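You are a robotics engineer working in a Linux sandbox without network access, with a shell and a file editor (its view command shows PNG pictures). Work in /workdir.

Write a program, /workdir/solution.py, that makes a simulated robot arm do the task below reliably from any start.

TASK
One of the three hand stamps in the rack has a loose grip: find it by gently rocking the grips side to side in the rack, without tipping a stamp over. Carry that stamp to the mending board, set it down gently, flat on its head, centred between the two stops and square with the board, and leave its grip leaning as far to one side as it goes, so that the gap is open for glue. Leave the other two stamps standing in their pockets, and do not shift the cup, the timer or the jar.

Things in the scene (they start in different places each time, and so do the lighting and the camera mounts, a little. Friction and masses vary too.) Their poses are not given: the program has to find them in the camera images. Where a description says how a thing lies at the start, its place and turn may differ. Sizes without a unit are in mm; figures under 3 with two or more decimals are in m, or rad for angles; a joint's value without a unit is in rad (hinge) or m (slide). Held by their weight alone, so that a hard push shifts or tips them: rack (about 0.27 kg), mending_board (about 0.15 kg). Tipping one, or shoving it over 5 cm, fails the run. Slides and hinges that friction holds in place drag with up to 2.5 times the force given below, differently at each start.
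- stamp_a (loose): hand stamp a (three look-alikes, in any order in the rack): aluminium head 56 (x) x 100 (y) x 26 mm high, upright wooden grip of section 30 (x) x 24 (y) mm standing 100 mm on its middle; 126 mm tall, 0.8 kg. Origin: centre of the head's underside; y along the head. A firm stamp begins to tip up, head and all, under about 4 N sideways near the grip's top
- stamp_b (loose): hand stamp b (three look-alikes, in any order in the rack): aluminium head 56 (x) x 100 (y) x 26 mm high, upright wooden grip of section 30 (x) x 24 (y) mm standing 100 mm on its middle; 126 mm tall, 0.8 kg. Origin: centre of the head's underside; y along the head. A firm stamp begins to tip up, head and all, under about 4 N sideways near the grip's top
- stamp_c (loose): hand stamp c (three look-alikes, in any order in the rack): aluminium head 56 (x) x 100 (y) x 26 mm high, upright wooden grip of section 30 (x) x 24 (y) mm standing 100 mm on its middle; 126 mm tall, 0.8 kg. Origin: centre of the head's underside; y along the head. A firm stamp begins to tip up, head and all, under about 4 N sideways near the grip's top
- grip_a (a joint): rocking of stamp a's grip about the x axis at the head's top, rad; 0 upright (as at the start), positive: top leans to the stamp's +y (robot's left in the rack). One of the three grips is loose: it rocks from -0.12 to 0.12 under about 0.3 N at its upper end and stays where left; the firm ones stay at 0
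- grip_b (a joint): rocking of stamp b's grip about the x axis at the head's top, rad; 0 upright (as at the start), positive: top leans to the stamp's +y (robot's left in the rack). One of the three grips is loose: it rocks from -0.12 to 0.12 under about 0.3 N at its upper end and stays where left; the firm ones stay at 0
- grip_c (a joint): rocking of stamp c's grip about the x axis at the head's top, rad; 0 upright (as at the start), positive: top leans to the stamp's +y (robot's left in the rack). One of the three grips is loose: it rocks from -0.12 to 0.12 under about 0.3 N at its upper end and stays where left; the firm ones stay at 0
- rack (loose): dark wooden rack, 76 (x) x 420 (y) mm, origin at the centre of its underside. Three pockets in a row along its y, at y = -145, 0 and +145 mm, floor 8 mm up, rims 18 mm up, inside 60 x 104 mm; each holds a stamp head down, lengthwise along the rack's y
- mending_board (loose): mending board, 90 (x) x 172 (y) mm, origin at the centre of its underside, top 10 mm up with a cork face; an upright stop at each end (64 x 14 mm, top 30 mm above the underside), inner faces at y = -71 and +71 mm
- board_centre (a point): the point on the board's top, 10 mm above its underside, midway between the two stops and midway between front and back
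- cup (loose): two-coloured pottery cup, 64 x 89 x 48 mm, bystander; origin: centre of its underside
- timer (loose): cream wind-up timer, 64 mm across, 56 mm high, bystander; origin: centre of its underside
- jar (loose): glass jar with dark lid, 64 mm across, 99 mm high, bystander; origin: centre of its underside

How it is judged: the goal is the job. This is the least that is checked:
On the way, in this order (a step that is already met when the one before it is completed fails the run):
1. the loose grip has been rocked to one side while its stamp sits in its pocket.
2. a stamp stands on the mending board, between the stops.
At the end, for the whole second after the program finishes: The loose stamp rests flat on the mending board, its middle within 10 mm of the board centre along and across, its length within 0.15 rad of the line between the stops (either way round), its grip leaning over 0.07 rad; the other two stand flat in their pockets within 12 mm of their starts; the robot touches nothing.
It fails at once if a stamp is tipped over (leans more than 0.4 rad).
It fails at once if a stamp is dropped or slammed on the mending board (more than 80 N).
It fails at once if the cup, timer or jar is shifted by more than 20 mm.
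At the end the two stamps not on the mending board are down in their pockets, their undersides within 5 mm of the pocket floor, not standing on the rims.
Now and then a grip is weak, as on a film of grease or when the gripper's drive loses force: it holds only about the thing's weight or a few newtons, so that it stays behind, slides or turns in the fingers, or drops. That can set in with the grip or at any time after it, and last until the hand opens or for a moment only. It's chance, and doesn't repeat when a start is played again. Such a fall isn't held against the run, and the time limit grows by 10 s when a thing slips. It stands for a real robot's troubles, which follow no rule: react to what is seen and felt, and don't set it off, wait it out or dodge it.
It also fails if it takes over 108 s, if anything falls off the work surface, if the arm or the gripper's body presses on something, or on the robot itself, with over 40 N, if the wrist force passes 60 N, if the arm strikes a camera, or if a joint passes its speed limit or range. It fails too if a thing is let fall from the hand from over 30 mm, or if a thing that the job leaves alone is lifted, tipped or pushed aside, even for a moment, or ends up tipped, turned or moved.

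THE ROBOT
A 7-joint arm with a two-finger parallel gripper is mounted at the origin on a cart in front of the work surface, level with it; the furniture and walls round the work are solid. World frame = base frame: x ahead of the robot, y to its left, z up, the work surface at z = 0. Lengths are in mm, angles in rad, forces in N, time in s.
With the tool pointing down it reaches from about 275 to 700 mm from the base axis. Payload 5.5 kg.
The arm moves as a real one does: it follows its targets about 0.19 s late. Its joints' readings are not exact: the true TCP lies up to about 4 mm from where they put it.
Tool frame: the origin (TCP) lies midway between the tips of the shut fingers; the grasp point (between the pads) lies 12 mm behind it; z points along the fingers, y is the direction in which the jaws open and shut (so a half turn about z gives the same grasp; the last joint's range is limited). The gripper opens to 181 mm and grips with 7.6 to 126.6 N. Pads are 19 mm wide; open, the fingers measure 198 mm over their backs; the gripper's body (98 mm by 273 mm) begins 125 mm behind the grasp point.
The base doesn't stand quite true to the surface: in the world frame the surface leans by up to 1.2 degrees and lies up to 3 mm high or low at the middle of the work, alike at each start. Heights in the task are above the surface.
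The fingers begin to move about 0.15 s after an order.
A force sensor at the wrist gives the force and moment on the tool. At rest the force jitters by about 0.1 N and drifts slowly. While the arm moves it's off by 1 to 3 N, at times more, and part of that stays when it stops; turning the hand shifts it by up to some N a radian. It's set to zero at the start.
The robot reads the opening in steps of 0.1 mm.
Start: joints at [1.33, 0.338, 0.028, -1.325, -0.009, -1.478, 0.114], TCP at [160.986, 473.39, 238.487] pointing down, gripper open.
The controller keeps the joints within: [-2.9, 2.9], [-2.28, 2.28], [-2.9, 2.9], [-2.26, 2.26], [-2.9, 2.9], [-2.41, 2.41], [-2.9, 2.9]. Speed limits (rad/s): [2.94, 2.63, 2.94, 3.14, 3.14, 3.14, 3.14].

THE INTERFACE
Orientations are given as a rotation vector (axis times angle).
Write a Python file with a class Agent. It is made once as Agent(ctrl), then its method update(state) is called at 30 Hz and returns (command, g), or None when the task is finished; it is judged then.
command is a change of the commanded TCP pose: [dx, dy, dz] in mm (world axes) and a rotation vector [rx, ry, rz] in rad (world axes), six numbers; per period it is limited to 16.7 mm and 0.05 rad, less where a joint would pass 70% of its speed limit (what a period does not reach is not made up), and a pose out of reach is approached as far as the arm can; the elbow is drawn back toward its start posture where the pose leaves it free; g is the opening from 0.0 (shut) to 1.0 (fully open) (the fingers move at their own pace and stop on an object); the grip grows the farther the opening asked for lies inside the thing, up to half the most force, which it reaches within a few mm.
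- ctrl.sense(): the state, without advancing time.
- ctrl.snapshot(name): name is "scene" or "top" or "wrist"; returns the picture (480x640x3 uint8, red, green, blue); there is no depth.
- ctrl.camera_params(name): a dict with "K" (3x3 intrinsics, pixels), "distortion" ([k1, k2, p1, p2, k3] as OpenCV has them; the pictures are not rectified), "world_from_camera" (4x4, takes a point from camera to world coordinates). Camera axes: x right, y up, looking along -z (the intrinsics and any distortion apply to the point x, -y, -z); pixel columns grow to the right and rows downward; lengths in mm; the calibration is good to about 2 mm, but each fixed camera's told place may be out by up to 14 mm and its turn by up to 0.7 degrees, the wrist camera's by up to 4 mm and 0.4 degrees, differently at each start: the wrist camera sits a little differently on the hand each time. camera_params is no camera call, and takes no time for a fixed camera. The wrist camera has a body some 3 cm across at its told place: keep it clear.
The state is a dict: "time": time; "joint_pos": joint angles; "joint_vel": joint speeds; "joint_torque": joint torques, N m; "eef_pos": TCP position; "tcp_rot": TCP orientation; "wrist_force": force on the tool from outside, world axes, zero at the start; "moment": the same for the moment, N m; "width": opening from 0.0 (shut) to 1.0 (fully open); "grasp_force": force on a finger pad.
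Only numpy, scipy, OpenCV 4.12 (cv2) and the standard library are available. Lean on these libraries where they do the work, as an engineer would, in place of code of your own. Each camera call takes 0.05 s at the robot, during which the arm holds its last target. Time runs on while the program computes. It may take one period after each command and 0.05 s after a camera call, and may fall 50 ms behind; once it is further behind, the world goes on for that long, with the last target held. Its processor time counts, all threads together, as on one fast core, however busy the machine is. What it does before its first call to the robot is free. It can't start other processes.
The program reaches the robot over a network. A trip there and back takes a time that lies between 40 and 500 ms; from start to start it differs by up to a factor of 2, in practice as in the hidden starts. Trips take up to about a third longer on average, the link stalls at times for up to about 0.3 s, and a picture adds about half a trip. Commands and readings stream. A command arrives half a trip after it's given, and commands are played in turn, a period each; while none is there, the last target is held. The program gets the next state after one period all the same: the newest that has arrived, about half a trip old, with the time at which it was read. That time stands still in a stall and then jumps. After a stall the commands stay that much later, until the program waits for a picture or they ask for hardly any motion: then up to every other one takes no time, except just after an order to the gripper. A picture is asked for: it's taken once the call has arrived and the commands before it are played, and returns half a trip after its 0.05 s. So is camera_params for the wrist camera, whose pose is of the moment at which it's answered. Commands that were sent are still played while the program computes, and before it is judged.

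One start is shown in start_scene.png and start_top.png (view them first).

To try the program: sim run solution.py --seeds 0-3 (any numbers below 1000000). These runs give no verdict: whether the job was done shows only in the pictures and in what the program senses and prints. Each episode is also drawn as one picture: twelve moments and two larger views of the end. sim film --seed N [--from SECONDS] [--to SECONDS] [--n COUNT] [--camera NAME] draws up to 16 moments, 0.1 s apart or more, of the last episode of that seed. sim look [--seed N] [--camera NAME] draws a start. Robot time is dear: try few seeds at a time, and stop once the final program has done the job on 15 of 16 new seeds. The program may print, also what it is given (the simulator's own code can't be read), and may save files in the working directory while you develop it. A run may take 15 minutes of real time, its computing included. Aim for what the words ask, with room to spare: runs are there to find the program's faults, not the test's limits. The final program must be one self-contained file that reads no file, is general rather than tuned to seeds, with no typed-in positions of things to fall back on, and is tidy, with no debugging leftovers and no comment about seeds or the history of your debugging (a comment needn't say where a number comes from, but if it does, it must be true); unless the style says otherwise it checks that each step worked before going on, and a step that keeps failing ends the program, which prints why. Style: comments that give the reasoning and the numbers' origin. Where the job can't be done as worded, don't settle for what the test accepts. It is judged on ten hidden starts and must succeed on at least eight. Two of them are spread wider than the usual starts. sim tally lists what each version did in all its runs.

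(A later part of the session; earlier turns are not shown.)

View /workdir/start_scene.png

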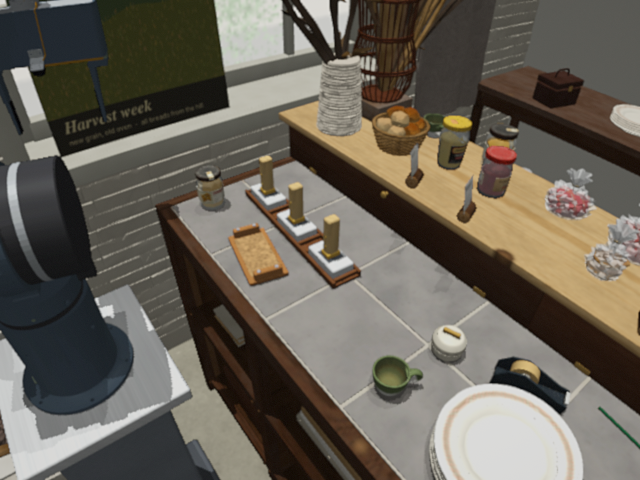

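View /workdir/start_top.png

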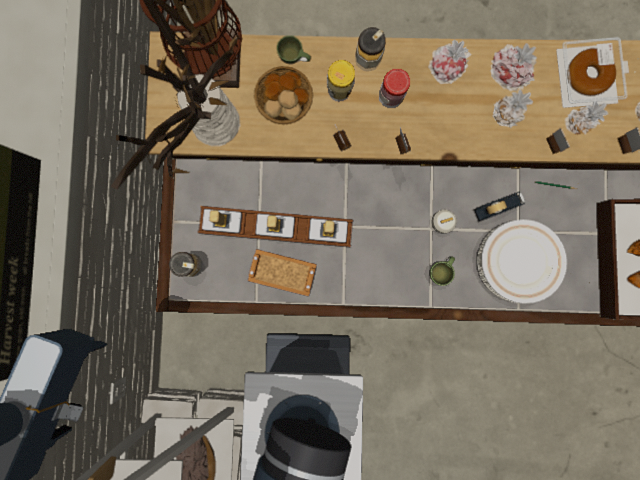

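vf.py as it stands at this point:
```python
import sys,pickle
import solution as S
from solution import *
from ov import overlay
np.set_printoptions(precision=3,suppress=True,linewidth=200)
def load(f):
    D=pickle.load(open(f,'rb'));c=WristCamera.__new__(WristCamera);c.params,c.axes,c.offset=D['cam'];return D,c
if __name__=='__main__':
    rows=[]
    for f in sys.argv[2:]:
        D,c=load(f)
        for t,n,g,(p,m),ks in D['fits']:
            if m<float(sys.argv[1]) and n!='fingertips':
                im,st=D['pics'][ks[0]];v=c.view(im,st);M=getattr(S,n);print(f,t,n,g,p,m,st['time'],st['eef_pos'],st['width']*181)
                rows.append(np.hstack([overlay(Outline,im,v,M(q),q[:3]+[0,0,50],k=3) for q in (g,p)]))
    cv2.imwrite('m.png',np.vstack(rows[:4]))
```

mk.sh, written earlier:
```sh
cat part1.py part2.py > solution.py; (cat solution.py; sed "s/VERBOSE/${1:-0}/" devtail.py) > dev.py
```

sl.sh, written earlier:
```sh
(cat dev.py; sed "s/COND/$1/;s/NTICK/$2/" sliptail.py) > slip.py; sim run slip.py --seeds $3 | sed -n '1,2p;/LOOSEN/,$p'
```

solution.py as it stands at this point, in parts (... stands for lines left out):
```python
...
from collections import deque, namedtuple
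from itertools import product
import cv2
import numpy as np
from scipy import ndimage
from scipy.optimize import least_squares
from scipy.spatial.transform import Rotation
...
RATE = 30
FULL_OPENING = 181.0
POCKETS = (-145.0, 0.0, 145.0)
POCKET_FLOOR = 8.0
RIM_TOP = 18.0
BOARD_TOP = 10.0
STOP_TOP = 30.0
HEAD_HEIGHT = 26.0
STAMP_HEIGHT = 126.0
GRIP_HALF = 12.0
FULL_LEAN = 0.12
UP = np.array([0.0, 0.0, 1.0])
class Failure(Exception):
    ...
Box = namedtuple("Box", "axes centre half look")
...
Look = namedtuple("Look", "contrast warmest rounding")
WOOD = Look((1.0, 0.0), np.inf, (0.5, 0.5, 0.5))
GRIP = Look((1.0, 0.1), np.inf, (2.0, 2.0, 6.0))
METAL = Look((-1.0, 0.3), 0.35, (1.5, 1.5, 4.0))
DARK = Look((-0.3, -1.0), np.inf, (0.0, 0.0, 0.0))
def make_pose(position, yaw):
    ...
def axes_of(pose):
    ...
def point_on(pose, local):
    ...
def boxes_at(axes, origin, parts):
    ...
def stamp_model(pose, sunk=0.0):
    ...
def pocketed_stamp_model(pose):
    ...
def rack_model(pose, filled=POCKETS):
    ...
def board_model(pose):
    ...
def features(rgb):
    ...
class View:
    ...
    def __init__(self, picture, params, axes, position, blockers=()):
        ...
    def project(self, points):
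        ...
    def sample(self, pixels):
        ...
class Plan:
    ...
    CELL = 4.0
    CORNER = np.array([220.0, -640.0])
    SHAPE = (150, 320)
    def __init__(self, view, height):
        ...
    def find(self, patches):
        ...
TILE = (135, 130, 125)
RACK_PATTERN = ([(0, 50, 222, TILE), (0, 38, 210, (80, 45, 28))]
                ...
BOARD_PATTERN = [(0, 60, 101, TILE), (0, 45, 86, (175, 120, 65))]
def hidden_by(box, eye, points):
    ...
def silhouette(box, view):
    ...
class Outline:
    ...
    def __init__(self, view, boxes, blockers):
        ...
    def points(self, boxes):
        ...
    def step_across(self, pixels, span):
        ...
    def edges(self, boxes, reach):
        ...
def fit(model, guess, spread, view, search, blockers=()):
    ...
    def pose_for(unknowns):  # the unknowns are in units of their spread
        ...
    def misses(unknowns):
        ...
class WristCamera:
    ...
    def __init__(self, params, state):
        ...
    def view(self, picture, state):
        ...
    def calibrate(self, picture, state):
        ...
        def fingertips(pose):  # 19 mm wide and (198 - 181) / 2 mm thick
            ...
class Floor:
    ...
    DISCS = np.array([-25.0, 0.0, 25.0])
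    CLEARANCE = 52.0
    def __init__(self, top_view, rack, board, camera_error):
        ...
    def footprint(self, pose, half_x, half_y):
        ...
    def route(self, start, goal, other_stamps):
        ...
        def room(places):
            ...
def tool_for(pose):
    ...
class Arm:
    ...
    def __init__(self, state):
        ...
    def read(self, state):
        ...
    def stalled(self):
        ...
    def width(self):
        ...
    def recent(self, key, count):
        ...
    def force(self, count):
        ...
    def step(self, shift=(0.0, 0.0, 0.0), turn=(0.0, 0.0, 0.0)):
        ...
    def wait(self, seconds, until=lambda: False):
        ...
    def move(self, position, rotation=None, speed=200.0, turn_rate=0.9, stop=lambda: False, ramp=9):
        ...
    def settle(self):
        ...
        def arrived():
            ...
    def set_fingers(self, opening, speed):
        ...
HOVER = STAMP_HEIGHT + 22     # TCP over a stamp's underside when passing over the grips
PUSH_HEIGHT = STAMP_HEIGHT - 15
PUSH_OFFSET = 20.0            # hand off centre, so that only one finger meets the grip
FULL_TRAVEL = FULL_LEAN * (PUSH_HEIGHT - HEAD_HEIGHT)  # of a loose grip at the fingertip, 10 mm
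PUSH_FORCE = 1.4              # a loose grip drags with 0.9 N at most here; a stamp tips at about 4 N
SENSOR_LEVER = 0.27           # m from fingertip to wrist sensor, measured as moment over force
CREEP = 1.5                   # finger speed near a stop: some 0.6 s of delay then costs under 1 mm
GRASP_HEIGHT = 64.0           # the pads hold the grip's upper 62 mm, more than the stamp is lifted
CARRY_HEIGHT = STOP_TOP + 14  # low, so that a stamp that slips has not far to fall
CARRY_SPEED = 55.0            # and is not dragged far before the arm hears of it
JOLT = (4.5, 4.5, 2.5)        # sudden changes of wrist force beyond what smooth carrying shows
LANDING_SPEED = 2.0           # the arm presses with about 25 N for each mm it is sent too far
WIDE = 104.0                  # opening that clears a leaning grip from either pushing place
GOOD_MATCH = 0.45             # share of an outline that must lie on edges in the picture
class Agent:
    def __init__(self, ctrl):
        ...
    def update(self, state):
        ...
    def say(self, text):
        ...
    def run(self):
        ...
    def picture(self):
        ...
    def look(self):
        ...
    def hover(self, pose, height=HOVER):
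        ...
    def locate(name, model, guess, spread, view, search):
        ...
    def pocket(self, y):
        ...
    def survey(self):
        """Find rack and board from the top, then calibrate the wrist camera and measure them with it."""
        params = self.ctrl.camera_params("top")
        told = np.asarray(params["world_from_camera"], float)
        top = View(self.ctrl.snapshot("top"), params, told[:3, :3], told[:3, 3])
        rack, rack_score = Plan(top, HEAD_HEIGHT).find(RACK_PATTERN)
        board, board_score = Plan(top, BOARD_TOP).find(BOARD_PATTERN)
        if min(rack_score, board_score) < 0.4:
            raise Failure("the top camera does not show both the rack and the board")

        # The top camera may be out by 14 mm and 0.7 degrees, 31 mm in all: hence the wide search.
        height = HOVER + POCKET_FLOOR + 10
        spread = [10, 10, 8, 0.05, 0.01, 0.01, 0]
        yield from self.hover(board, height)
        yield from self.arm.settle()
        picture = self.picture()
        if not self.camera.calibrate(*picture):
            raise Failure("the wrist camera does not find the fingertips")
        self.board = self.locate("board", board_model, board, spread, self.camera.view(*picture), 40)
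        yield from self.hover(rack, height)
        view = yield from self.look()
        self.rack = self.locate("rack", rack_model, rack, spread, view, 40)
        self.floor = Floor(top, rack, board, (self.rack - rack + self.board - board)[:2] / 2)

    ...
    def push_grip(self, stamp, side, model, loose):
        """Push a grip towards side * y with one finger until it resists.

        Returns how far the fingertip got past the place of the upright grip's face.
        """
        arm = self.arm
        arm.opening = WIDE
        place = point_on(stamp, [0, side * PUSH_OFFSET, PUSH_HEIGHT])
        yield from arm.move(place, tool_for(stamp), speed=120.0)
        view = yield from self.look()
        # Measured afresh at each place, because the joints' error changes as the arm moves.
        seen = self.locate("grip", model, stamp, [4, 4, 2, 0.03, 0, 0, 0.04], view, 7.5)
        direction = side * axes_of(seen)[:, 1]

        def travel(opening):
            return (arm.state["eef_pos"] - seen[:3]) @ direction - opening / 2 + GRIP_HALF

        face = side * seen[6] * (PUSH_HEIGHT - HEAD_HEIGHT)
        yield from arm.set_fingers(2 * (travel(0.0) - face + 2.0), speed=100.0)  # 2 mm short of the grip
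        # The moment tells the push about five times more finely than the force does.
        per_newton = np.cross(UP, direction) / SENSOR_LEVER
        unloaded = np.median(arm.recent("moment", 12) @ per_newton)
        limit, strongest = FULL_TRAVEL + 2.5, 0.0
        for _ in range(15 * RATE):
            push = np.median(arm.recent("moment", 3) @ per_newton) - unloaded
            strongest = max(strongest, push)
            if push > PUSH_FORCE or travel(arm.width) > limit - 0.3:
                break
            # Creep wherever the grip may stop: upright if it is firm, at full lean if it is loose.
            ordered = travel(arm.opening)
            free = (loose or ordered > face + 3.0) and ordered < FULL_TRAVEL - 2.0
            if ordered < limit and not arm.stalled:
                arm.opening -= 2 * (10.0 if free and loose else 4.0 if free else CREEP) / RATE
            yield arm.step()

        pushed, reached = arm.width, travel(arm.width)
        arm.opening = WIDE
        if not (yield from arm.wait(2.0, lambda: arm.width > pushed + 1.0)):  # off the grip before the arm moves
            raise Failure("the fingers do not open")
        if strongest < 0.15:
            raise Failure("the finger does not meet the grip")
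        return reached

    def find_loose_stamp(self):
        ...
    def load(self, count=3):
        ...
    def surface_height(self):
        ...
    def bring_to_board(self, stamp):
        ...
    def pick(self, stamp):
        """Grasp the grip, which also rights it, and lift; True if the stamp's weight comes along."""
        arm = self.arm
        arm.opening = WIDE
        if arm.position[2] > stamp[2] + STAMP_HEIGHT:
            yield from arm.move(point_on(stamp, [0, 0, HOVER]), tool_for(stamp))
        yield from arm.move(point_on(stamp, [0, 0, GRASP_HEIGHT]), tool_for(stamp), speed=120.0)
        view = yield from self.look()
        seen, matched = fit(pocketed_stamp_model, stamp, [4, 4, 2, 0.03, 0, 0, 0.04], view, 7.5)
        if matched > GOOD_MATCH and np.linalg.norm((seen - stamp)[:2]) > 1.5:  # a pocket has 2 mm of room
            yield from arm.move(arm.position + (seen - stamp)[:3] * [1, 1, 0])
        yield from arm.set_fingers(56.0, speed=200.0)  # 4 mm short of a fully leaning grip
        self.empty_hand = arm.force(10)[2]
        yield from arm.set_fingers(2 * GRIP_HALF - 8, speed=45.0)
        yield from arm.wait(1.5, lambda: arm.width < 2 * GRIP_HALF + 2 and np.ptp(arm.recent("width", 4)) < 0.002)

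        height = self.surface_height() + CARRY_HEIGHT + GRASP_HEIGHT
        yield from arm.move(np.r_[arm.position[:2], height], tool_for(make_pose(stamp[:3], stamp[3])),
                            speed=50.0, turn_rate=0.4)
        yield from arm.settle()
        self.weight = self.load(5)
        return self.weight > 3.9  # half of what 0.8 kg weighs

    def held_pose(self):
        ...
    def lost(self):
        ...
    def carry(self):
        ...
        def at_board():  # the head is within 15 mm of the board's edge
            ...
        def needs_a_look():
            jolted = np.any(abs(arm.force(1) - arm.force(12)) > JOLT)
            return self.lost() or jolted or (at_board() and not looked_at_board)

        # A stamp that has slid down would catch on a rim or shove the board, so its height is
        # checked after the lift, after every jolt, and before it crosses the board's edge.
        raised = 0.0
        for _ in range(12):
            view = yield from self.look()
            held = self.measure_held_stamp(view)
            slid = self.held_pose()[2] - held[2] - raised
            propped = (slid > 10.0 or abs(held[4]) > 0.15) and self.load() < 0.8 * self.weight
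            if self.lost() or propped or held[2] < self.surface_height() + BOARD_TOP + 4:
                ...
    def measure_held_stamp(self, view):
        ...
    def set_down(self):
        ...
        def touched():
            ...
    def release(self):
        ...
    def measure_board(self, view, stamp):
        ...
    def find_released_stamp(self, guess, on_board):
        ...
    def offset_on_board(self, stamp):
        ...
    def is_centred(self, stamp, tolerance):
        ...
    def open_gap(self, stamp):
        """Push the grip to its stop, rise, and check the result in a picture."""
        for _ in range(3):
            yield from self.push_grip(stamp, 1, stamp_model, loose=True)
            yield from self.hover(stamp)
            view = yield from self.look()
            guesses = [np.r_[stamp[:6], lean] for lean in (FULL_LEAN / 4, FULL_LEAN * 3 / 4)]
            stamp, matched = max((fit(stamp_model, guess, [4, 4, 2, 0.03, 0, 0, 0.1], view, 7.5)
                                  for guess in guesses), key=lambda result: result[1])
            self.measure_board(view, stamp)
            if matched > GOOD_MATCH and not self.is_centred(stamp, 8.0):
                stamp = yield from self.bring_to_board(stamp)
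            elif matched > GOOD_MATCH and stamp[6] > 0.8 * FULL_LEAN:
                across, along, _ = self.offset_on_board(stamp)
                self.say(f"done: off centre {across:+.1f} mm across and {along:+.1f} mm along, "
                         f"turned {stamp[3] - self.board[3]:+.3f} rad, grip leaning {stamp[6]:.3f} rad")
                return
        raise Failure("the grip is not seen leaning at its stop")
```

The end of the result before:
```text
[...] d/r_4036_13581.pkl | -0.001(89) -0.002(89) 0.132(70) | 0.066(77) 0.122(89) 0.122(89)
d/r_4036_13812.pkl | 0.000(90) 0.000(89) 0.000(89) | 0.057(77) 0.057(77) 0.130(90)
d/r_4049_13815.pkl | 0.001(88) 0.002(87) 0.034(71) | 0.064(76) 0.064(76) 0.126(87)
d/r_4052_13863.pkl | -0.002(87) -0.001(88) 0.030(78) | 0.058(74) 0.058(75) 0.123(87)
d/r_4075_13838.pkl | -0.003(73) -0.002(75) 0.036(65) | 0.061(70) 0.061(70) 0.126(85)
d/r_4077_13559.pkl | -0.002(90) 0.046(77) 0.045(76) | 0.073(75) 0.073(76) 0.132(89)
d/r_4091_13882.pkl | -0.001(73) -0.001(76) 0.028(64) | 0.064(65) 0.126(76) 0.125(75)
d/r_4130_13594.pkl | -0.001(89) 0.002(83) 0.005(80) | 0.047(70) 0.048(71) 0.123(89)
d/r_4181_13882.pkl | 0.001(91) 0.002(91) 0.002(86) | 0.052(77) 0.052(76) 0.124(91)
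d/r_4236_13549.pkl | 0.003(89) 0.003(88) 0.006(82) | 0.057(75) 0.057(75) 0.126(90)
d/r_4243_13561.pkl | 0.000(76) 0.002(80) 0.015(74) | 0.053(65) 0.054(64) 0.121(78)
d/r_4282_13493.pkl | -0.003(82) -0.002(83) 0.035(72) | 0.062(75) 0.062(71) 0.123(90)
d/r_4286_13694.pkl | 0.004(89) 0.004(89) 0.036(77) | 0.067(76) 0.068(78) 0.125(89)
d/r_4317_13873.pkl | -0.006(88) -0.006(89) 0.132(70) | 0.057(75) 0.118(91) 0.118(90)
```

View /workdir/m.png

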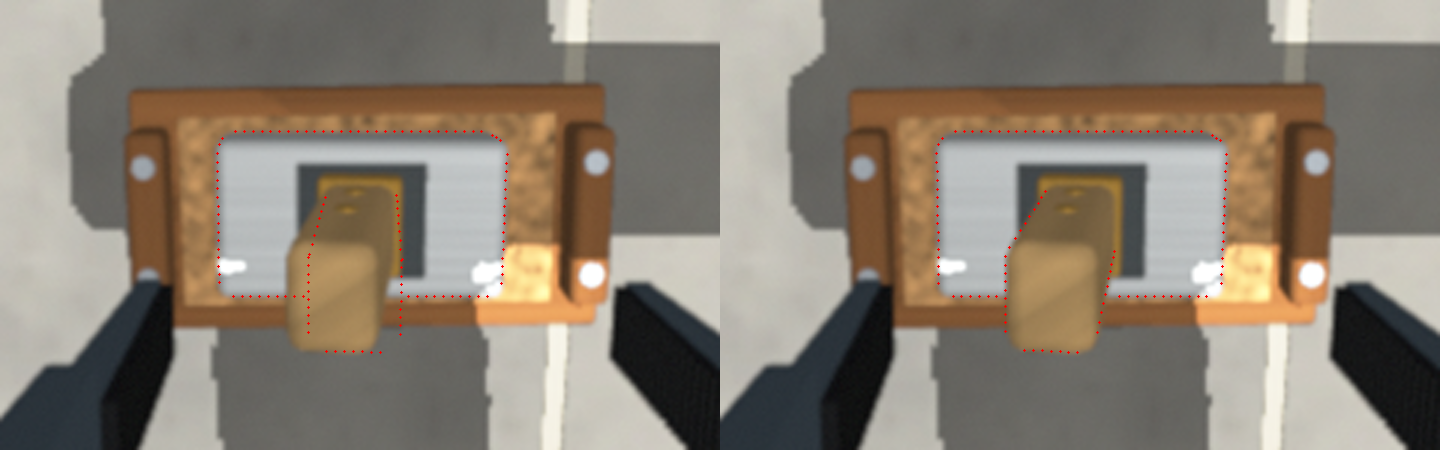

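```bash
cd /workdir; sim film --seed 103 --from 27.5 --to 32 --n 12 --camera wrist; cp $(ls -t pics/*.png | head -1) m2.png; python3 - <<'E'
def rep(a,b):
    global s
    assert s.count(a)==1,a
    s=s.replace(a,b)
s=open('part2.py').read()
rep("        spread = [10, 10, 8, 0.05, 0.01, 0.01, 0]\n","")
rep('''        self.board = self.locate("board", board_model, board, spread, self.camera.view(*picture), 40)
''','''        # The board is too flat to show its tilt, and the counter leans by 0.02 rad at most: take it as level.
        view = self.camera.view(*picture)
        self.board = self.locate("board", board_model, board, [10, 10, 8, 0.05, 0, 0, 0], view, 40)
''')
rep("rack_model, rack, spread, view","rack_model, rack, [10, 10, 8, 0.05, 0.01, 0.01, 0], view")
rep("            guesses = [np.r_[stamp[:6], lean] for lean in (FULL_LEAN / 4, FULL_LEAN * 3 / 4)]\n","            # The fit can stick on the collar, so upright, half and full lean compete.\n            guesses = [np.r_[stamp[:6], lean] for lean in (0.0, FULL_LEAN / 2, FULL_LEAN)]\n")
rep("[4, 4, 2, 0.03, 0, 0, 0.1]","[4, 4, 2, 0.03, 0, 0, 0.04]")
rep("if self.lost() or propped or held[2] < self.surface_height() + BOARD_TOP + 4:","if self.lost() or propped:  # never let go while the whole weight hangs on the hand")
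open('part2.py','w').write(s)
E
sh mk.sh 0; for s in 101 105 109; do sim run solution.py --seeds $s | grep -v 'drawn\|printed\|1 run'; done
```

View /workdir/m2.png

```text
picture: /workdir/pics/part_2_103.png
seed 101: ran (57.15 s, 2.0 s of it while the program computed)
  peaks (forces smoothed over 0.04 s; joint_speed as a share of its limit): {'wrist_N': 17.04, 'joint_speed': 0.27}
     25.7 s: the grip in the pocket at +0 mm has 19.8 mm of play
     55.5 s: done: off centre +1.6 mm across and +1.3 mm along, turned -0.007 rad, grip leaning 0.129 rad
seed 105: ran (65.7 s, 1.69 s of it while the program computed)
  peaks (forces smoothed over 0.04 s; joint_speed as a share of its limit): {'wrist_N': 13.94, 'joint_speed': 0.29}
     18.8 s: the grip in the pocket at +0 mm has 1.1 mm of play
     35.0 s: the grip in the pocket at -145 mm has 19.3 mm of play
     64.2 s: done: off centre -0.1 mm across and +0.8 mm along, turned +0.011 rad, grip leaning 0.128 rad
seed 109: ran (58.73 s, 2.17 s of it while the program computed)
  peaks (forces smoothed over 0.04 s; joint_speed as a share of its limit): {'wrist_N': 15.36, 'joint_speed': 0.25}
     25.7 s: the grip in the pocket at +0 mm has 19.4 mm of play
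     57.1 s: done: off centre +0.8 mm across and +0.9 mm along, turned -0.005 rad, grip leaning 0.131 rad
```

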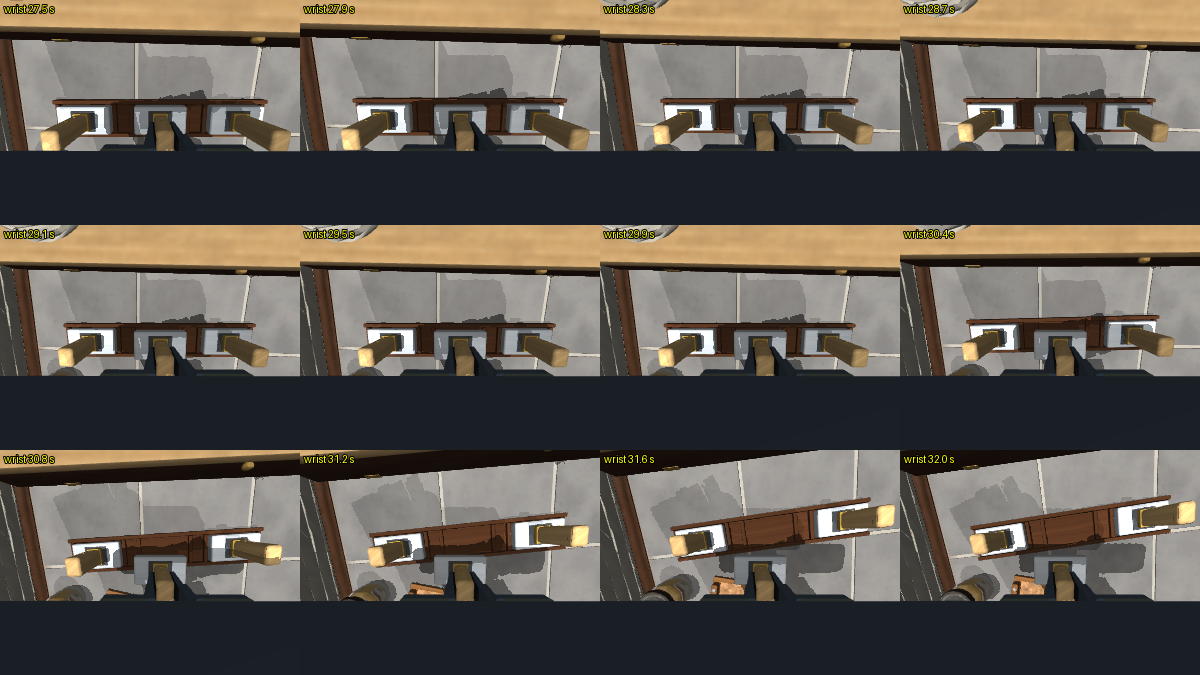

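```bash
cd /workdir; sim film --seed 103 --from 32 --to 33.7 --n 12 --camera wrist; cp $(ls -t pics/*.png | head -1) m2.png; sh mk.sh 1; sim run dev.py --seeds 103 | grep -v pocketed
```

View /workdir/m2.png

```text
picture: /workdir/pics/part_3_103.png
seed 103: ran (56.82 s, 3.17 s of it while the program computed)
  peaks (forces smoothed over 0.04 s; joint_speed as a share of its limit): {'wrist_N': 13.87, 'joint_speed': 0.23}
  printed:
       fit 5.3 fingertips [430.26  175.53  167.336   0.      0.      0.      0.   ] 0.74
       fit 5.3 board_model [427.085 154.588  -8.05   -0.281   0.      0.      0.   ] 0.94
       fit 7.7 rack_model [584.049  88.644  -7.755   0.026   0.001  -0.009   0.   ] 0.89
     23.9 s: the grip in the pocket at +0 mm has 20.1 mm of play
       fit 28.7 stamp_model [583.572  89.302  36.422   0.026   0.006   0.002   0.001] 0.93
       fit 28.7 stamp_model [583.568  89.398  36.391   0.026   0.01    0.008  -0.011] 0.94
       fit 28.7 stamp_model [579.069  82.033   6.944   0.027  -0.002  -0.001   0.115] 0.63
       fit 28.7 stamp_model [577.703  93.093  -0.308   0.027  -0.01   -0.005   0.005] 0.57
       fit 31.9 stamp_model [503.053 121.155  35.633  -0.124   0.136  -0.01    0.008] 0.49
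       fit 31.9 stamp_model [503.003 121.161  35.656  -0.121   0.133  -0.009   0.008] 0.47
       fit 31.9 stamp_model [516.726 120.631  16.845   0.024  -0.036   0.001   0.007] 0.55
       fit 31.9 stamp_model [517.132 119.82   20.708   0.026  -0.015  -0.005   0.015] 0.49
       fit 33.9 stamp_model [502.99  121.435  55.206  -0.122   0.086  -0.007   0.007] 0.58
       fit 33.9 stamp_model [503.393 121.776  55.187  -0.126   0.008   0.007  -0.004] 0.56
       fit 33.9 stamp_model [500.314 123.887  37.862  -0.123   0.099   0.002  -0.003] 0.49
       fit 33.9 stamp_model [498.207 126.048  22.198  -0.123  -0.004   0.005   0.004] 0.4
       fit 37.0 stamp_model [426.491 154.839  56.297  -0.282   0.018   0.008  -0.008] 0.93
       fit 37.0 stamp_model [426.483 154.849  56.186  -0.282   0.017   0.009  -0.008] 0.93
       fit 37.0 stamp_model [426.538 154.932  56.365  -0.283   0.017   0.012  -0.008] 0.93
       fit 37.0 stamp_model [422.173 159.875  20.814  -0.282  -0.003  -0.007   0.003] 0.6
       fit 37.0 board_model [426.794 154.9    -8.52   -0.281   0.      0.      0.   ] 0.91
       fit 46.9 stamp_model [426.748 155.133  -2.412  -0.283   0.001  -0.001  -0.005] 0.9
       fit 46.9 board_model [427.204 154.715  -8.26   -0.281   0.      0.      0.   ] 0.96
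       fit 48.9 stamp_model [426.44  154.985  -1.292  -0.281   0.001  -0.001  -0.002] 0.87
       fit 54.8 stamp_model [427.122 155.604  -2.163  -0.284   0.001  -0.001   0.064] 0.77
       fit 54.8 stamp_model [427.123 155.617  -2.217  -0.284   0.001  -0.001   0.064] 0.76
       fit 54.8 stamp_model [427.109 155.711  -2.139  -0.282   0.001  -0.001   0.127] 0.89
       fit 54.8 board_model [427.024 154.509  -8.426  -0.281   0.      0.      0.   ] 0.96
     55.2 s: done: off centre -0.3 mm across and +1.2 mm along, turned -0.001 rad, grip leaning 0.127 rad
    d/r_4122_13753.pkl
seed 103 drawn, picture: /workdir/pics/film_52_103.png
1 run
```

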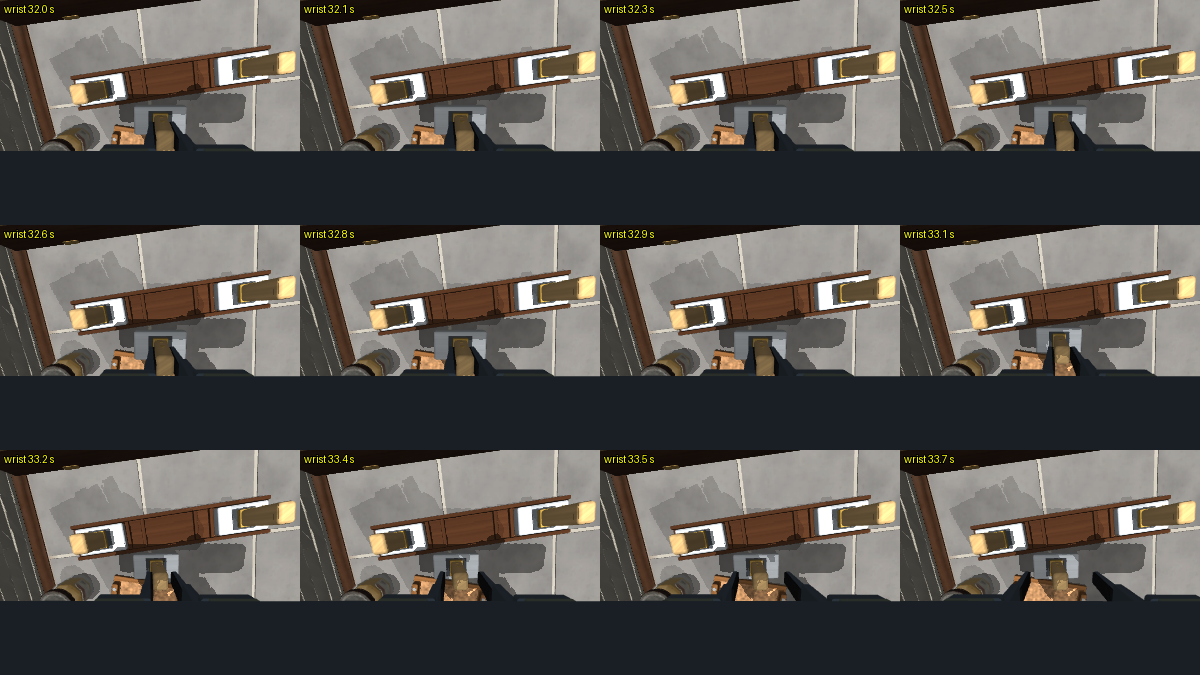

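```bash
cd /workdir; sed -i 's/self.load() < 0.8 \* self.weight/self.load() < 0.7 * self.weight/' part2.py; sh mk.sh 0; md5sum solution.py; (sim run solution.py --seeds 200-207; sim run solution.py --seeds 208-215) > final.txt; grep -v 'printed\|drawn' final.txt | sed 's/peaks (.*limit)//'; python3 - <<'E'
import re,cv2,numpy as np
F=re.findall(r'picture: (\S+)',open('final.txt').read())
I=[cv2.imread(f) for f in F]
I=[np.hstack([i[700:990,100:520],i[790:1080,720:1080]])[:,:] for i in I]
for k in (0,1): cv2.imwrite('e%d.png'%k,np.vstack([np.hstack(I[i:i+2]) for i in range(8*k,8*k+8,2)]))
E
```

View /workdir/e0.png

View /workdir/e1.png

```text
e7a9fb265ae16240bcb88829bf1caede  solution.py
seed 200: ran (71.0 s, 2.03 s of it while the program computed)
  : {'wrist_N': 20.44, 'joint_speed': 0.3}
     20.1 s: the grip in the pocket at +0 mm has 0.0 mm of play
     37.7 s: the grip in the pocket at -145 mm has 19.8 mm of play
     69.4 s: done: off centre +0.4 mm across and +1.5 mm along, turned +0.003 rad, grip leaning 0.121 rad
seed 201: ran (81.66 s, 2.1 s of it while the program computed)
  : {'wrist_N': 16.07, 'joint_speed': 0.31}
     19.9 s: the grip in the pocket at +0 mm has -0.3 mm of play
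     29.6 s: the grip in the pocket at -145 mm has -0.5 mm of play
     46.8 s: the grip in the pocket at +145 mm has 18.9 mm of play
     80.0 s: done: off centre +0.2 mm across and -0.9 mm along, turned +0.005 rad, grip leaning 0.128 rad
seed 202: ran (73.35 s, 1.72 s of it while the program computed)
  : {'wrist_N': 22.12, 'joint_speed': 0.25}
     20.3 s: the grip in the pocket at +0 mm has 1.1 mm of play
     37.3 s: the grip in the pocket at -145 mm has 19.3 mm of play
     71.7 s: done: off centre -2.9 mm across and +0.9 mm along, turned +0.008 rad, grip leaning 0.132 rad
seed 203: ran (65.5 s, 1.97 s of it while the program computed)
  : {'wrist_N': 15.59, 'joint_speed': 0.25}
     18.7 s: the grip in the pocket at +0 mm has 0.2 mm of play
     35.5 s: the grip in the pocket at -145 mm has 19.4 mm of play
     64.0 s: done: off centre +0.4 mm across and +1.0 mm along, turned -0.007 rad, grip leaning 0.123 rad
seed 204: ran (83.25 s, 2.36 s of it while the program computed)
  : {'wrist_N': 17.41, 'joint_speed': 0.28}
     19.6 s: the grip in the pocket at +0 mm has -0.2 mm of play
     29.6 s: the grip in the pocket at -145 mm has 0.3 mm of play
     46.0 s: the grip in the pocket at +145 mm has 20.0 mm of play
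     81.7 s: done: off centre -0.3 mm across and +1.1 mm along, turned +0.000 rad, grip leaning 0.120 rad
seed 205: ran (78.94 s, 2.6 s of it while the program computed)
  : {'wrist_N': 15.52, 'joint_speed': 0.29}
     19.6 s: the grip in the pocket at +0 mm has -0.4 mm of play
     29.8 s: the grip in the pocket at -145 mm has -0.5 mm of play
     46.6 s: the grip in the pocket at +145 mm has 19.4 mm of play
     77.4 s: done: off centre +0.2 mm across and +0.4 mm along, turned -0.004 rad, grip leaning 0.126 rad
seed 206: ran (58.6 s, 1.91 s of it while the program computed)
  : {'wrist_N': 18.14, 'joint_speed': 0.25}
     26.4 s: the grip in the pocket at +0 mm has 19.2 mm of play
     57.0 s: done: off centre -1.2 mm across and +1.4 mm along, turned +0.010 rad, grip leaning 0.122 rad
seed 207: ran (75.81 s, 1.72 s of it while the program computed)
  : {'wrist_N': 12.19, 'joint_speed': 0.29}
     17.1 s: the grip in the pocket at +0 mm has 0.0 mm of play
     26.9 s: the grip in the pocket at -145 mm has -0.4 mm of play
     44.8 s: the grip in the pocket at +145 mm has 19.4 mm of play
     74.3 s: done: off centre -0.1 mm across and +0.8 mm along, turned +0.007 rad, grip leaning 0.123 rad
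8 run
seed 208: ran (61.41 s, 2.57 s of it while the program computed)
  : {'wrist_N': 16.67, 'joint_speed': 0.3}
     25.8 s: the grip in the pocket at +0 mm has 19.3 mm of play
     59.8 s: done: off centre -1.4 mm across and +1.1 mm along, turned -0.005 rad, grip leaning 0.122 rad
seed 209: ran (54.93 s, 1.84 s of it while the program computed)
  : {'wrist_N': 11.47, 'joint_speed': 0.32}
     25.7 s: the grip in the pocket at +0 mm has 20.7 mm of play
     53.3 s: done: off centre -0.4 mm across and +0.5 mm along, turned +0.025 rad, grip leaning 0.121 rad
seed 210: ran (53.95 s, 2.06 s of it while the program computed)
  : {'wrist_N': 14.73, 'joint_speed': 0.33}
     24.6 s: the grip in the pocket at +0 mm has 19.7 mm of play
     52.4 s: done: off centre +1.1 mm across and +0.8 mm along, turned -0.005 rad, grip leaning 0.126 rad
seed 211: ran (84.03 s, 1.88 s of it while the program computed)
  : {'wrist_N': 16.12, 'joint_speed': 0.18}
     21.6 s: the grip in the pocket at +0 mm has -0.7 mm of play
     32.9 s: the grip in the pocket at -145 mm has -0.4 mm of play
     50.9 s: the grip in the pocket at +145 mm has 19.3 mm of play
     82.4 s: done: off centre -0.4 mm across and -0.1 mm along, turned +0.004 rad, grip leaning 0.130 rad
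seed 212: ran (80.61 s, 2.82 s of it while the program computed)
  : {'wrist_N': 13.37, 'joint_speed': 0.27}
     20.9 s: the grip in the pocket at +0 mm has -0.1 mm of play
     30.6 s: the grip in the pocket at -145 mm has 0.3 mm of play
     47.7 s: the grip in the pocket at +145 mm has 20.6 mm of play
     78.9 s: done: off centre +0.1 mm across and +0.8 mm along, turned +0.003 rad, grip leaning 0.124 rad
seed 213: ran (71.17 s, 1.77 s of it while the program computed)
  : {'wrist_N': 15.11, 'joint_speed': 0.21}
     19.5 s: the grip in the pocket at +0 mm has -0.4 mm of play
     35.7 s: the grip in the pocket at -145 mm has 20.0 mm of play
     69.6 s: done: off centre -1.4 mm across and +1.2 mm along, turned +0.005 rad, grip leaning 0.127 rad
seed 214: ran (76.8 s, 2.36 s of it while the program computed)
  : {'wrist_N': 12.14, 'joint_speed': 0.33}
     19.4 s: the grip in the pocket at +0 mm has 0.6 mm of play
     29.9 s: the grip in the pocket at -145 mm has 0.9 mm of play
     45.9 s: the grip in the pocket at +145 mm has 19.3 mm of play
     75.2 s: done: off centre -0.0 mm across and +0.3 mm along, turned +0.002 rad, grip leaning 0.129 rad
seed 215: ran (57.22 s, 1.69 s of it while the program computed)
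  : {'wrist_N': 14.63, 'joint_speed': 0.24}
     25.9 s: the grip in the pocket at +0 mm has 19.4 mm of play
     55.6 s: done: off centre -1.8 mm across and +0.8 mm along, turned +0.009 rad, grip leaning 0.121 rad
8 run
```

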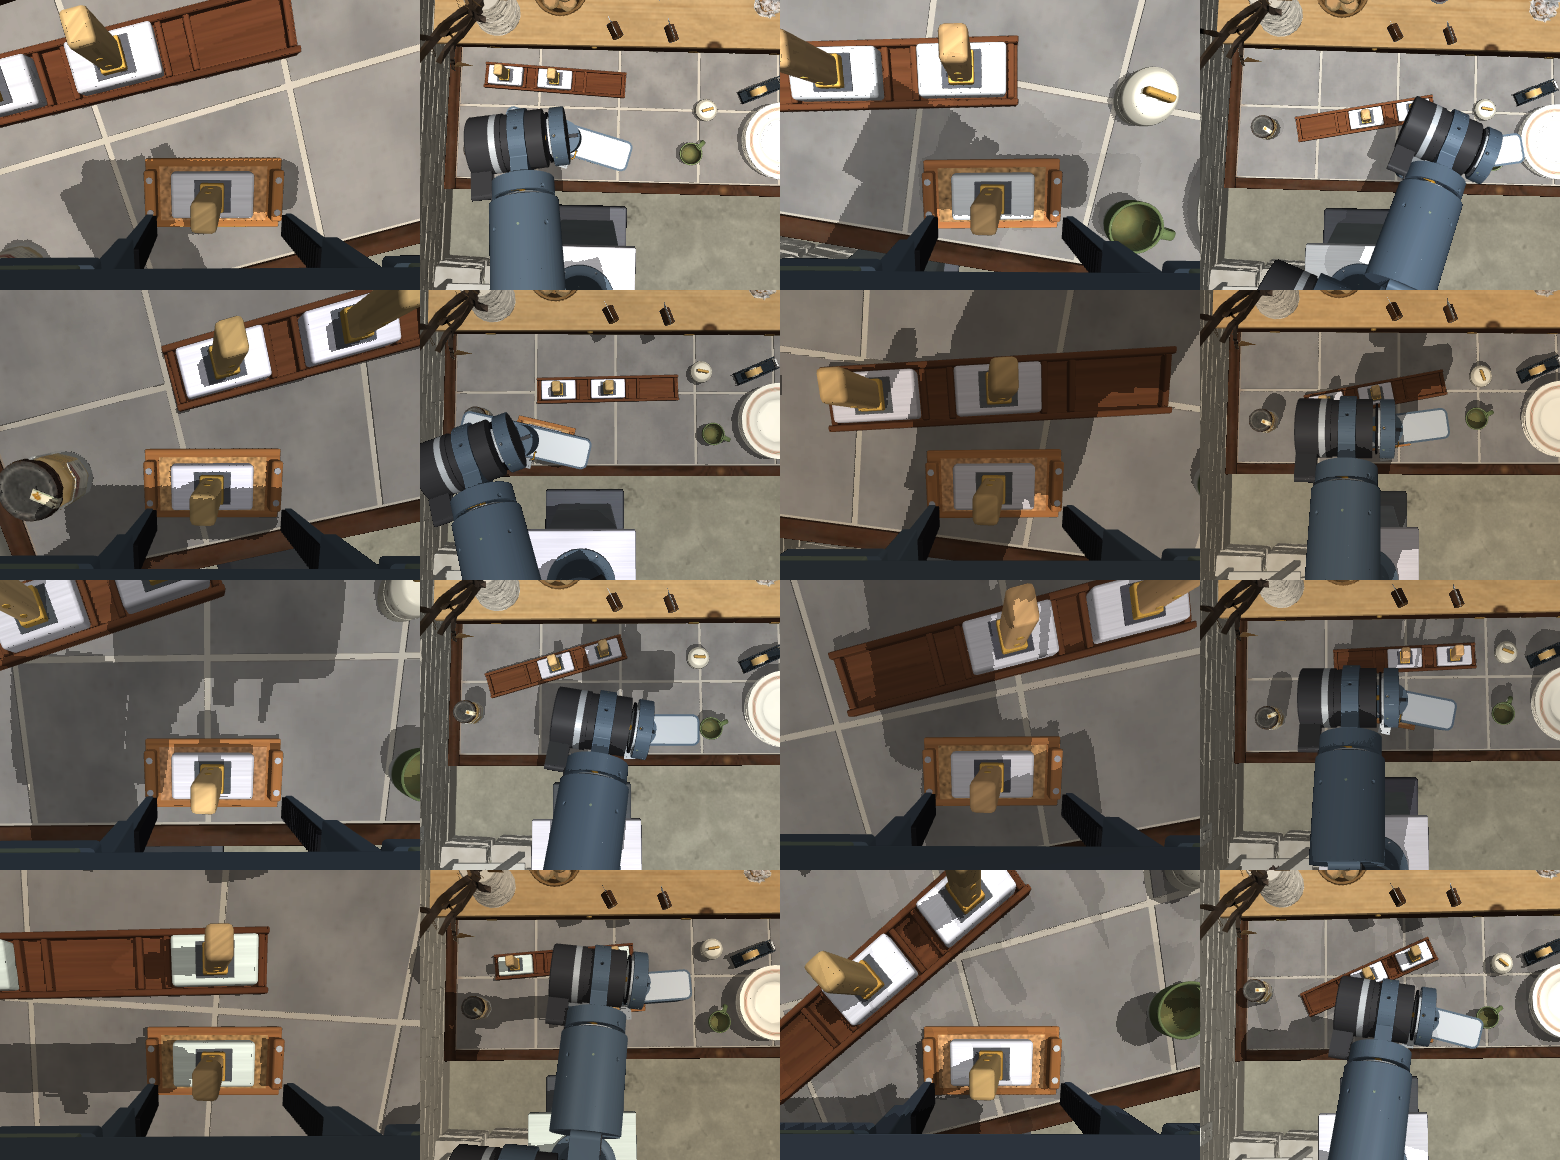

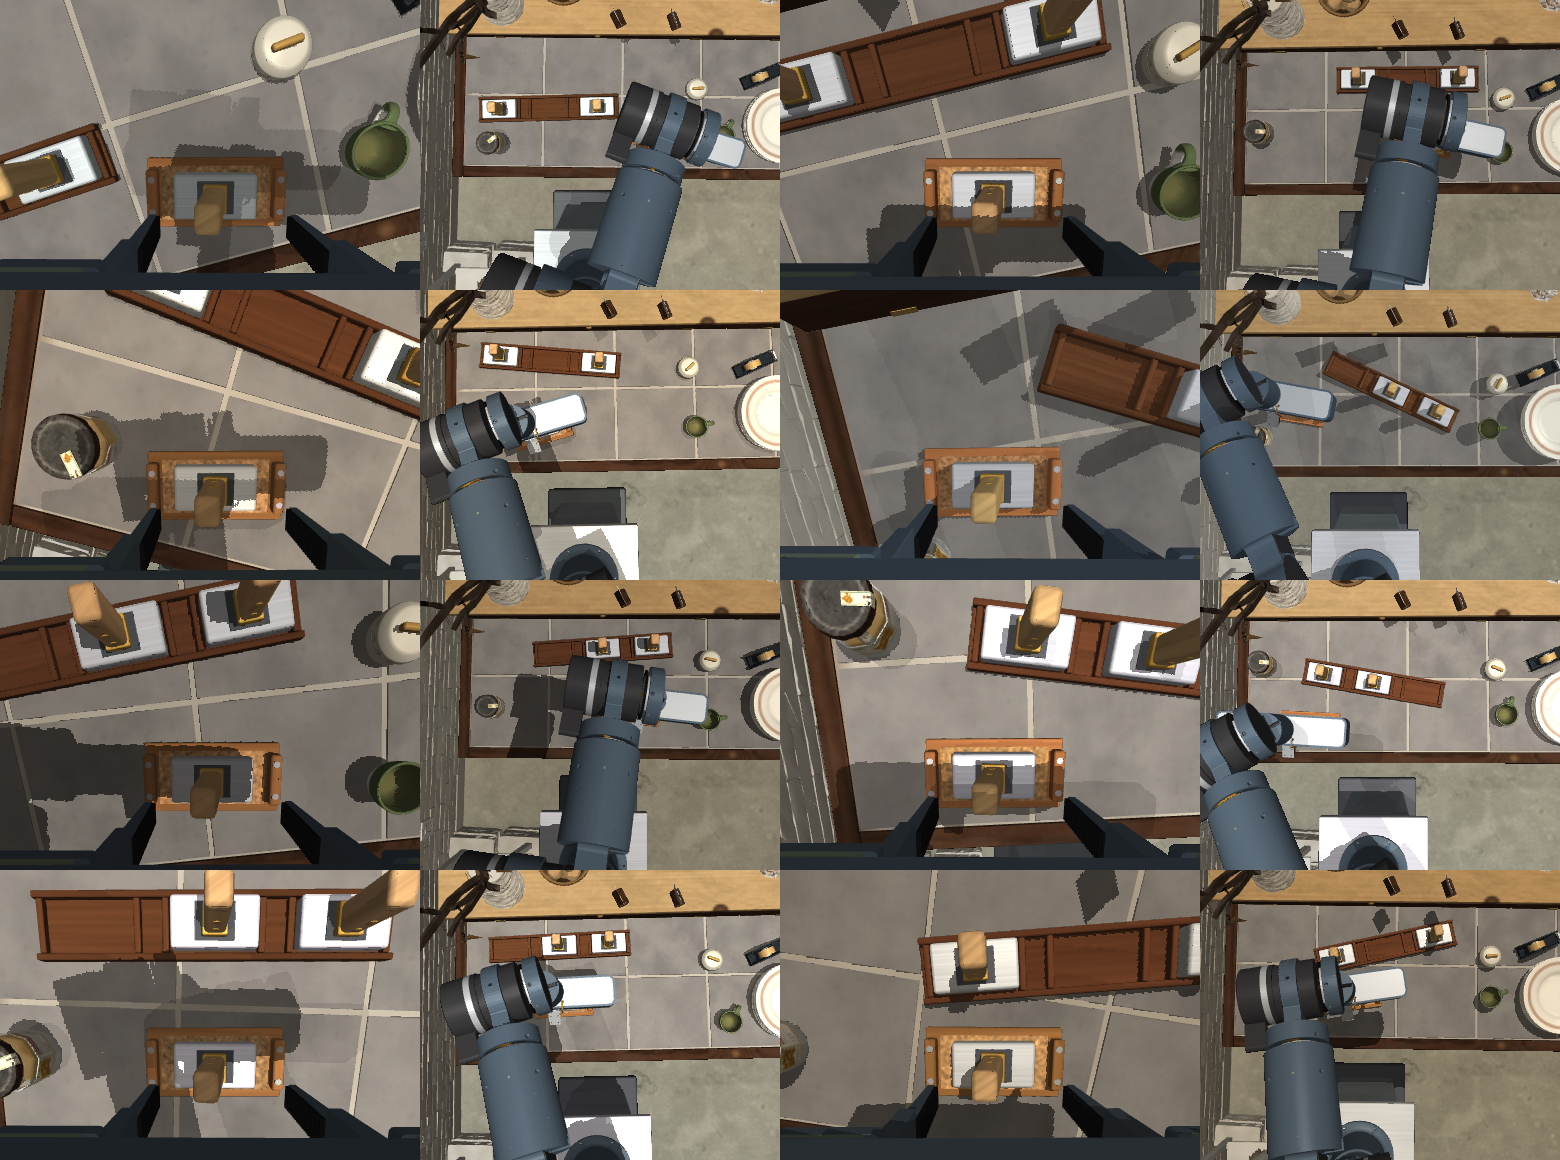

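```bash
cd /workdir; md5sum solution.py; grep -n -i 'seed\|pickle\|open(\|print(\|debug\|^import\|^from' solution.py; wc -l solution.py; sim tally | tail -8; mkdir -p scratch; mv p0.py p1.py cam.py coarse.py tv.py t.py ev.py vf.py ov.py lg.py st.py td.py dev.py slip.py devtail.py sliptail.py part1.py part2.py mk.sh sl.sh m.png m2.png e0.png e1.png final.txt d scratch/; ls
```

```text
e7a9fb265ae16240bcb88829bf1caede  solution.py
10:from collections import deque, namedtuple
11:from itertools import product
13:import cv2
14:import numpy as np
15:from scipy import ndimage
16:from scipy.optimize import least_squares
17:from scipy.spatial.transform import Rotation
328:        known = self.footprint(rack, 48, 225) | self.footprint(board, 55, 96)
336:    def footprint(self, pose, half_x, half_y):
341:        blocked = np.any([self.things] + [self.footprint(stamp, 28, 50) for stamp in other_stamps], axis=0)
481:        print(f"{self.arm.state['time']:5.1f} s: {text}")
809 solution.py
version 15, slip.py: 1 runs, on seeds 7; peak wrist force 25 N, highest fall 0 mm, largest shift of a thing to be left alone 2 mm
version 16, slip.py: 1 runs, on seeds 3; peak wrist force 39 N, highest fall 0 mm, largest shift of a thing to be left alone 1 mm
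version 17, slip.py: 1 runs, on seeds 11; peak wrist force 22 N, highest fall 0 mm, largest shift of a thing to be left alone 3 mm
version 18, solution.py: 16 runs, on seeds 100-115; peak wrist force 22 N, highest fall 28 mm, largest shift of a thing to be left alone 3 mm
version 19, slip.py: 3 runs, on seeds 101,105,109; peak wrist force 17 N, highest fall 0 mm, largest shift of a thing to be left alone 4 mm
version 20, solution.py: 3 runs, on seeds 101,105,109; peak wrist force 17 N, highest fall 0 mm, largest shift of a thing to be left alone 3 mm
version 21, dev.py: 1 runs, on seeds 103; peak wrist force 14 N, highest fall 0 mm, largest shift of a thing to be left alone 1 mm
version 22, solution.py as it stands: 16 runs, on seeds 200-215; peak wrist force 22 N, highest fall 0 mm, largest shift of a thing to be left alone 4 mm
pics
scratch
solution.py
start_scene.png
start_top.png
```

```bash
cd /workdir; sim tally | head -15; cd scratch; PYTHONDONTWRITEBYTECODE=1 PYTHONPATH=.. python3 -c "
from vf import *
import glob
for f in sorted(glob.glob('d/r_*')):
    D,c=load(f);B=[q[3][0] for q in D['fits'] if q[1]=='board_model'];P=[q[3][0] for q in D['fits'] if q[1][:3]=='poc']
    print(f,'board',(B[-1]-B[0])[:2].round(1),'stamp after 1st push',[round(float(np.linalg.norm((P[i+1]-P[i])[:2])),1) for i in range(0,len(P)-1,2)][:3])"
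```

```text
versions 1-10: 22 runs
version 11, slip.py: 1 runs, on seeds 13; peak wrist force 34 N, highest fall 0 mm, largest shift of a thing to be left alone 2 mm
version 12, slip.py: 1 runs, on seeds 7; peak wrist force 16 N, highest fall 0 mm, largest shift of a thing to be left alone 0 mm
version 13, slip.py: 1 runs, on seeds 9; peak wrist force 9 N, highest fall 1 mm, largest shift of a thing to be left alone 1 mm
version 14, slip.py: 1 runs, on seeds 13; peak wrist force 13 N, highest fall 1 mm, largest shift of a thing to be left alone 1 mm
version 15, slip.py: 1 runs, on seeds 7; peak wrist force 25 N, highest fall 0 mm, largest shift of a thing to be left alone 2 mm
version 16, slip.py: 1 runs, on seeds 3; peak wrist force 39 N, highest fall 0 mm, largest shift of a thing to be left alone 1 mm
version 17, slip.py: 1 runs, on seeds 11; peak wrist force 22 N, highest fall 0 mm, largest shift of a thing to be left alone 3 mm
version 18, solution.py: 16 runs, on seeds 100-115; peak wrist force 22 N, highest fall 28 mm, largest shift of a thing to be left alone 3 mm
version 19, slip.py: 3 runs, on seeds 101,105,109; peak wrist force 17 N, highest fall 0 mm, largest shift of a thing to be left alone 4 mm
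version 20, solution.py: 3 runs, on seeds 101,105,109; peak wrist force 17 N, highest fall 0 mm, largest shift of a thing to be left alone 3 mm
version 21, dev.py: 1 runs, on seeds 103; peak wrist force 14 N, highest fall 0 mm, largest shift of a thing to be left alone 1 mm
version 22, solution.py as it stands: 16 runs, on seeds 200-215; peak wrist force 22 N, highest fall 0 mm, largest shift of a thing to be left alone 4 mm
Traceback (most recent call last):
  File "<string>", line 2, in <module>
    from vf import *
  File "/workdir/scratch/vf.py", line 2, in <module>
    import solution as S
  File "/workdir/solution.py", line 13, in <module>
    import cv2
ModuleNotFoundError: No module named 'cv2'
```

```bash
cd /workdir/scratch; python3 -B -c "
import sys;sys.path.append('..')
from vf import *
import glob
for f in sorted(glob.glob('d/r_*')):
    D,c=load(f);B=[q[3][0] for q in D['fits'] if q[1]=='board_model'];P=[q for q in D['fits'] if q[1][:3]=='poc']
    R=[]
    if len(B)>1:
      fl=[y for y in POCKETS if np.linalg.norm(point_on(D['rack'],[0,y,8])[:2]-P[-1][3][0][:2])>100]
      for k in (1,P[-1][4][0],P[-1][4][0]+1):
        R.append(fit(lambda p:rack_model(p,fl),D['rack'],[5,5,1,.02,0,0,0],c.view(*D['pics'][k]),10)[0][:2])
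      R=(np.array(R)-R[0])[1:].round(1).tolist()
    print(f,'board',(B[-1]-B[0])[:2].round(1),'rack',R,'stamp after 1st push',[round(float(np.linalg.norm((P[i+1][3][0]-P[i][3][0])[:2])),1) for i in range(0,len(P)-1,2)][:3])"
```

```text
d/r_4016_13572.pkl board [-0.5 -0.2] rack [[-1.6, 2.3], [-2.0, 1.1]] stamp after 1st push [0.7, 0.5]
d/r_4036_13581.pkl board [-0.4 -0.3] rack [[-1.4, -1.0], [-0.9, -0.6]] stamp after 1st push [0.9, 1.7, 1.4]
d/r_4036_13812.pkl board [-0.2  0.9] rack [[-1.2, 0.3], [-2.0, -0.6]] stamp after 1st push [0.7, 1.3, 0.8]
d/r_4046_13880.pkl board [ 0.7 -0.2] rack [[0.1, -0.7], [-1.1, -0.4]] stamp after 1st push [1.5]
d/r_4049_13815.pkl board [ 0.  -0.3] rack [[-0.6, 1.3], [-1.1, -1.0]] stamp after 1st push [1.1, 0.4]
d/r_4052_13863.pkl board [-0.1  0.2] rack [[-2.0, -1.2], [-1.1, -0.3]] stamp after 1st push [1.4, 2.0, 1.2]
d/r_4075_13838.pkl board [-0.1  0.1] rack [[-2.7, 0.2], [-1.8, -0.6]] stamp after 1st push [1.1, 60.3]
d/r_4077_13559.pkl board [-0.2  0. ] rack [[-3.0, 0.2], [-4.0, 0.2]] stamp after 1st push [1.1]
d/r_4091_13882.pkl board [-0.4 -0.2] rack [[-1.7, 1.5], [-0.9, -1.0]] stamp after 1st push [2.4, 0.5, 2.1]
d/r_4122_13753.pkl board [-0.1 -0.1] rack [[-0.8, 0.2], [-1.9, 0.8]] stamp after 1st push [1.1]
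d/r_4130_13594.pkl board [0.  0.7] rack [[0.6, 0.8], [-0.1, -0.1]] stamp after 1st push [1.2, 0.8]
d/r_4173_13940.pkl board [0. 0.] rack [] stamp after 1st push [2.9, 1.6, 0.9]
d/r_4181_13882.pkl board [0.1 0.5] rack [[-1.6, 1.0], [-0.1, -0.2]] stamp after 1st push [0.7, 1.4, 0.5]
d/r_4189_13764.pkl board [0.4 0.2] rack [[-2.1, 1.0], [-3.3, 0.1]] stamp after 1st push [2.1, 0.7]
d/r_4236_13549.pkl board [0.3 0.4] rack [[-0.3, -0.5], [-1.4, -0.3]] stamp after 1st push [1.2, 0.4]
d/r_4243_13561.pkl board [-0.5 -0.5] rack [[-0.1, -1.6], [-0.6, -0.3]] stamp after 1st push [1.2, 0.8, 0.3]
d/r_4282_13493.pkl board [1.  1.3] rack [[-0.3, -3.0], [0.6, -0.9]] stamp after 1st push [1.0, 2.1, 2.0]
d/r_4286_13694.pkl board [0.1 0.2] rack [[-2.6, 0.7], [-2.3, 0.6]] stamp after 1st push [2.0, 136.0]
d/r_4317_13873.pkl board [ 0.8 -0.1] rack [[-1.0, 0.3], [-1.3, 0.6]] stamp after 1st push [0.8]
```

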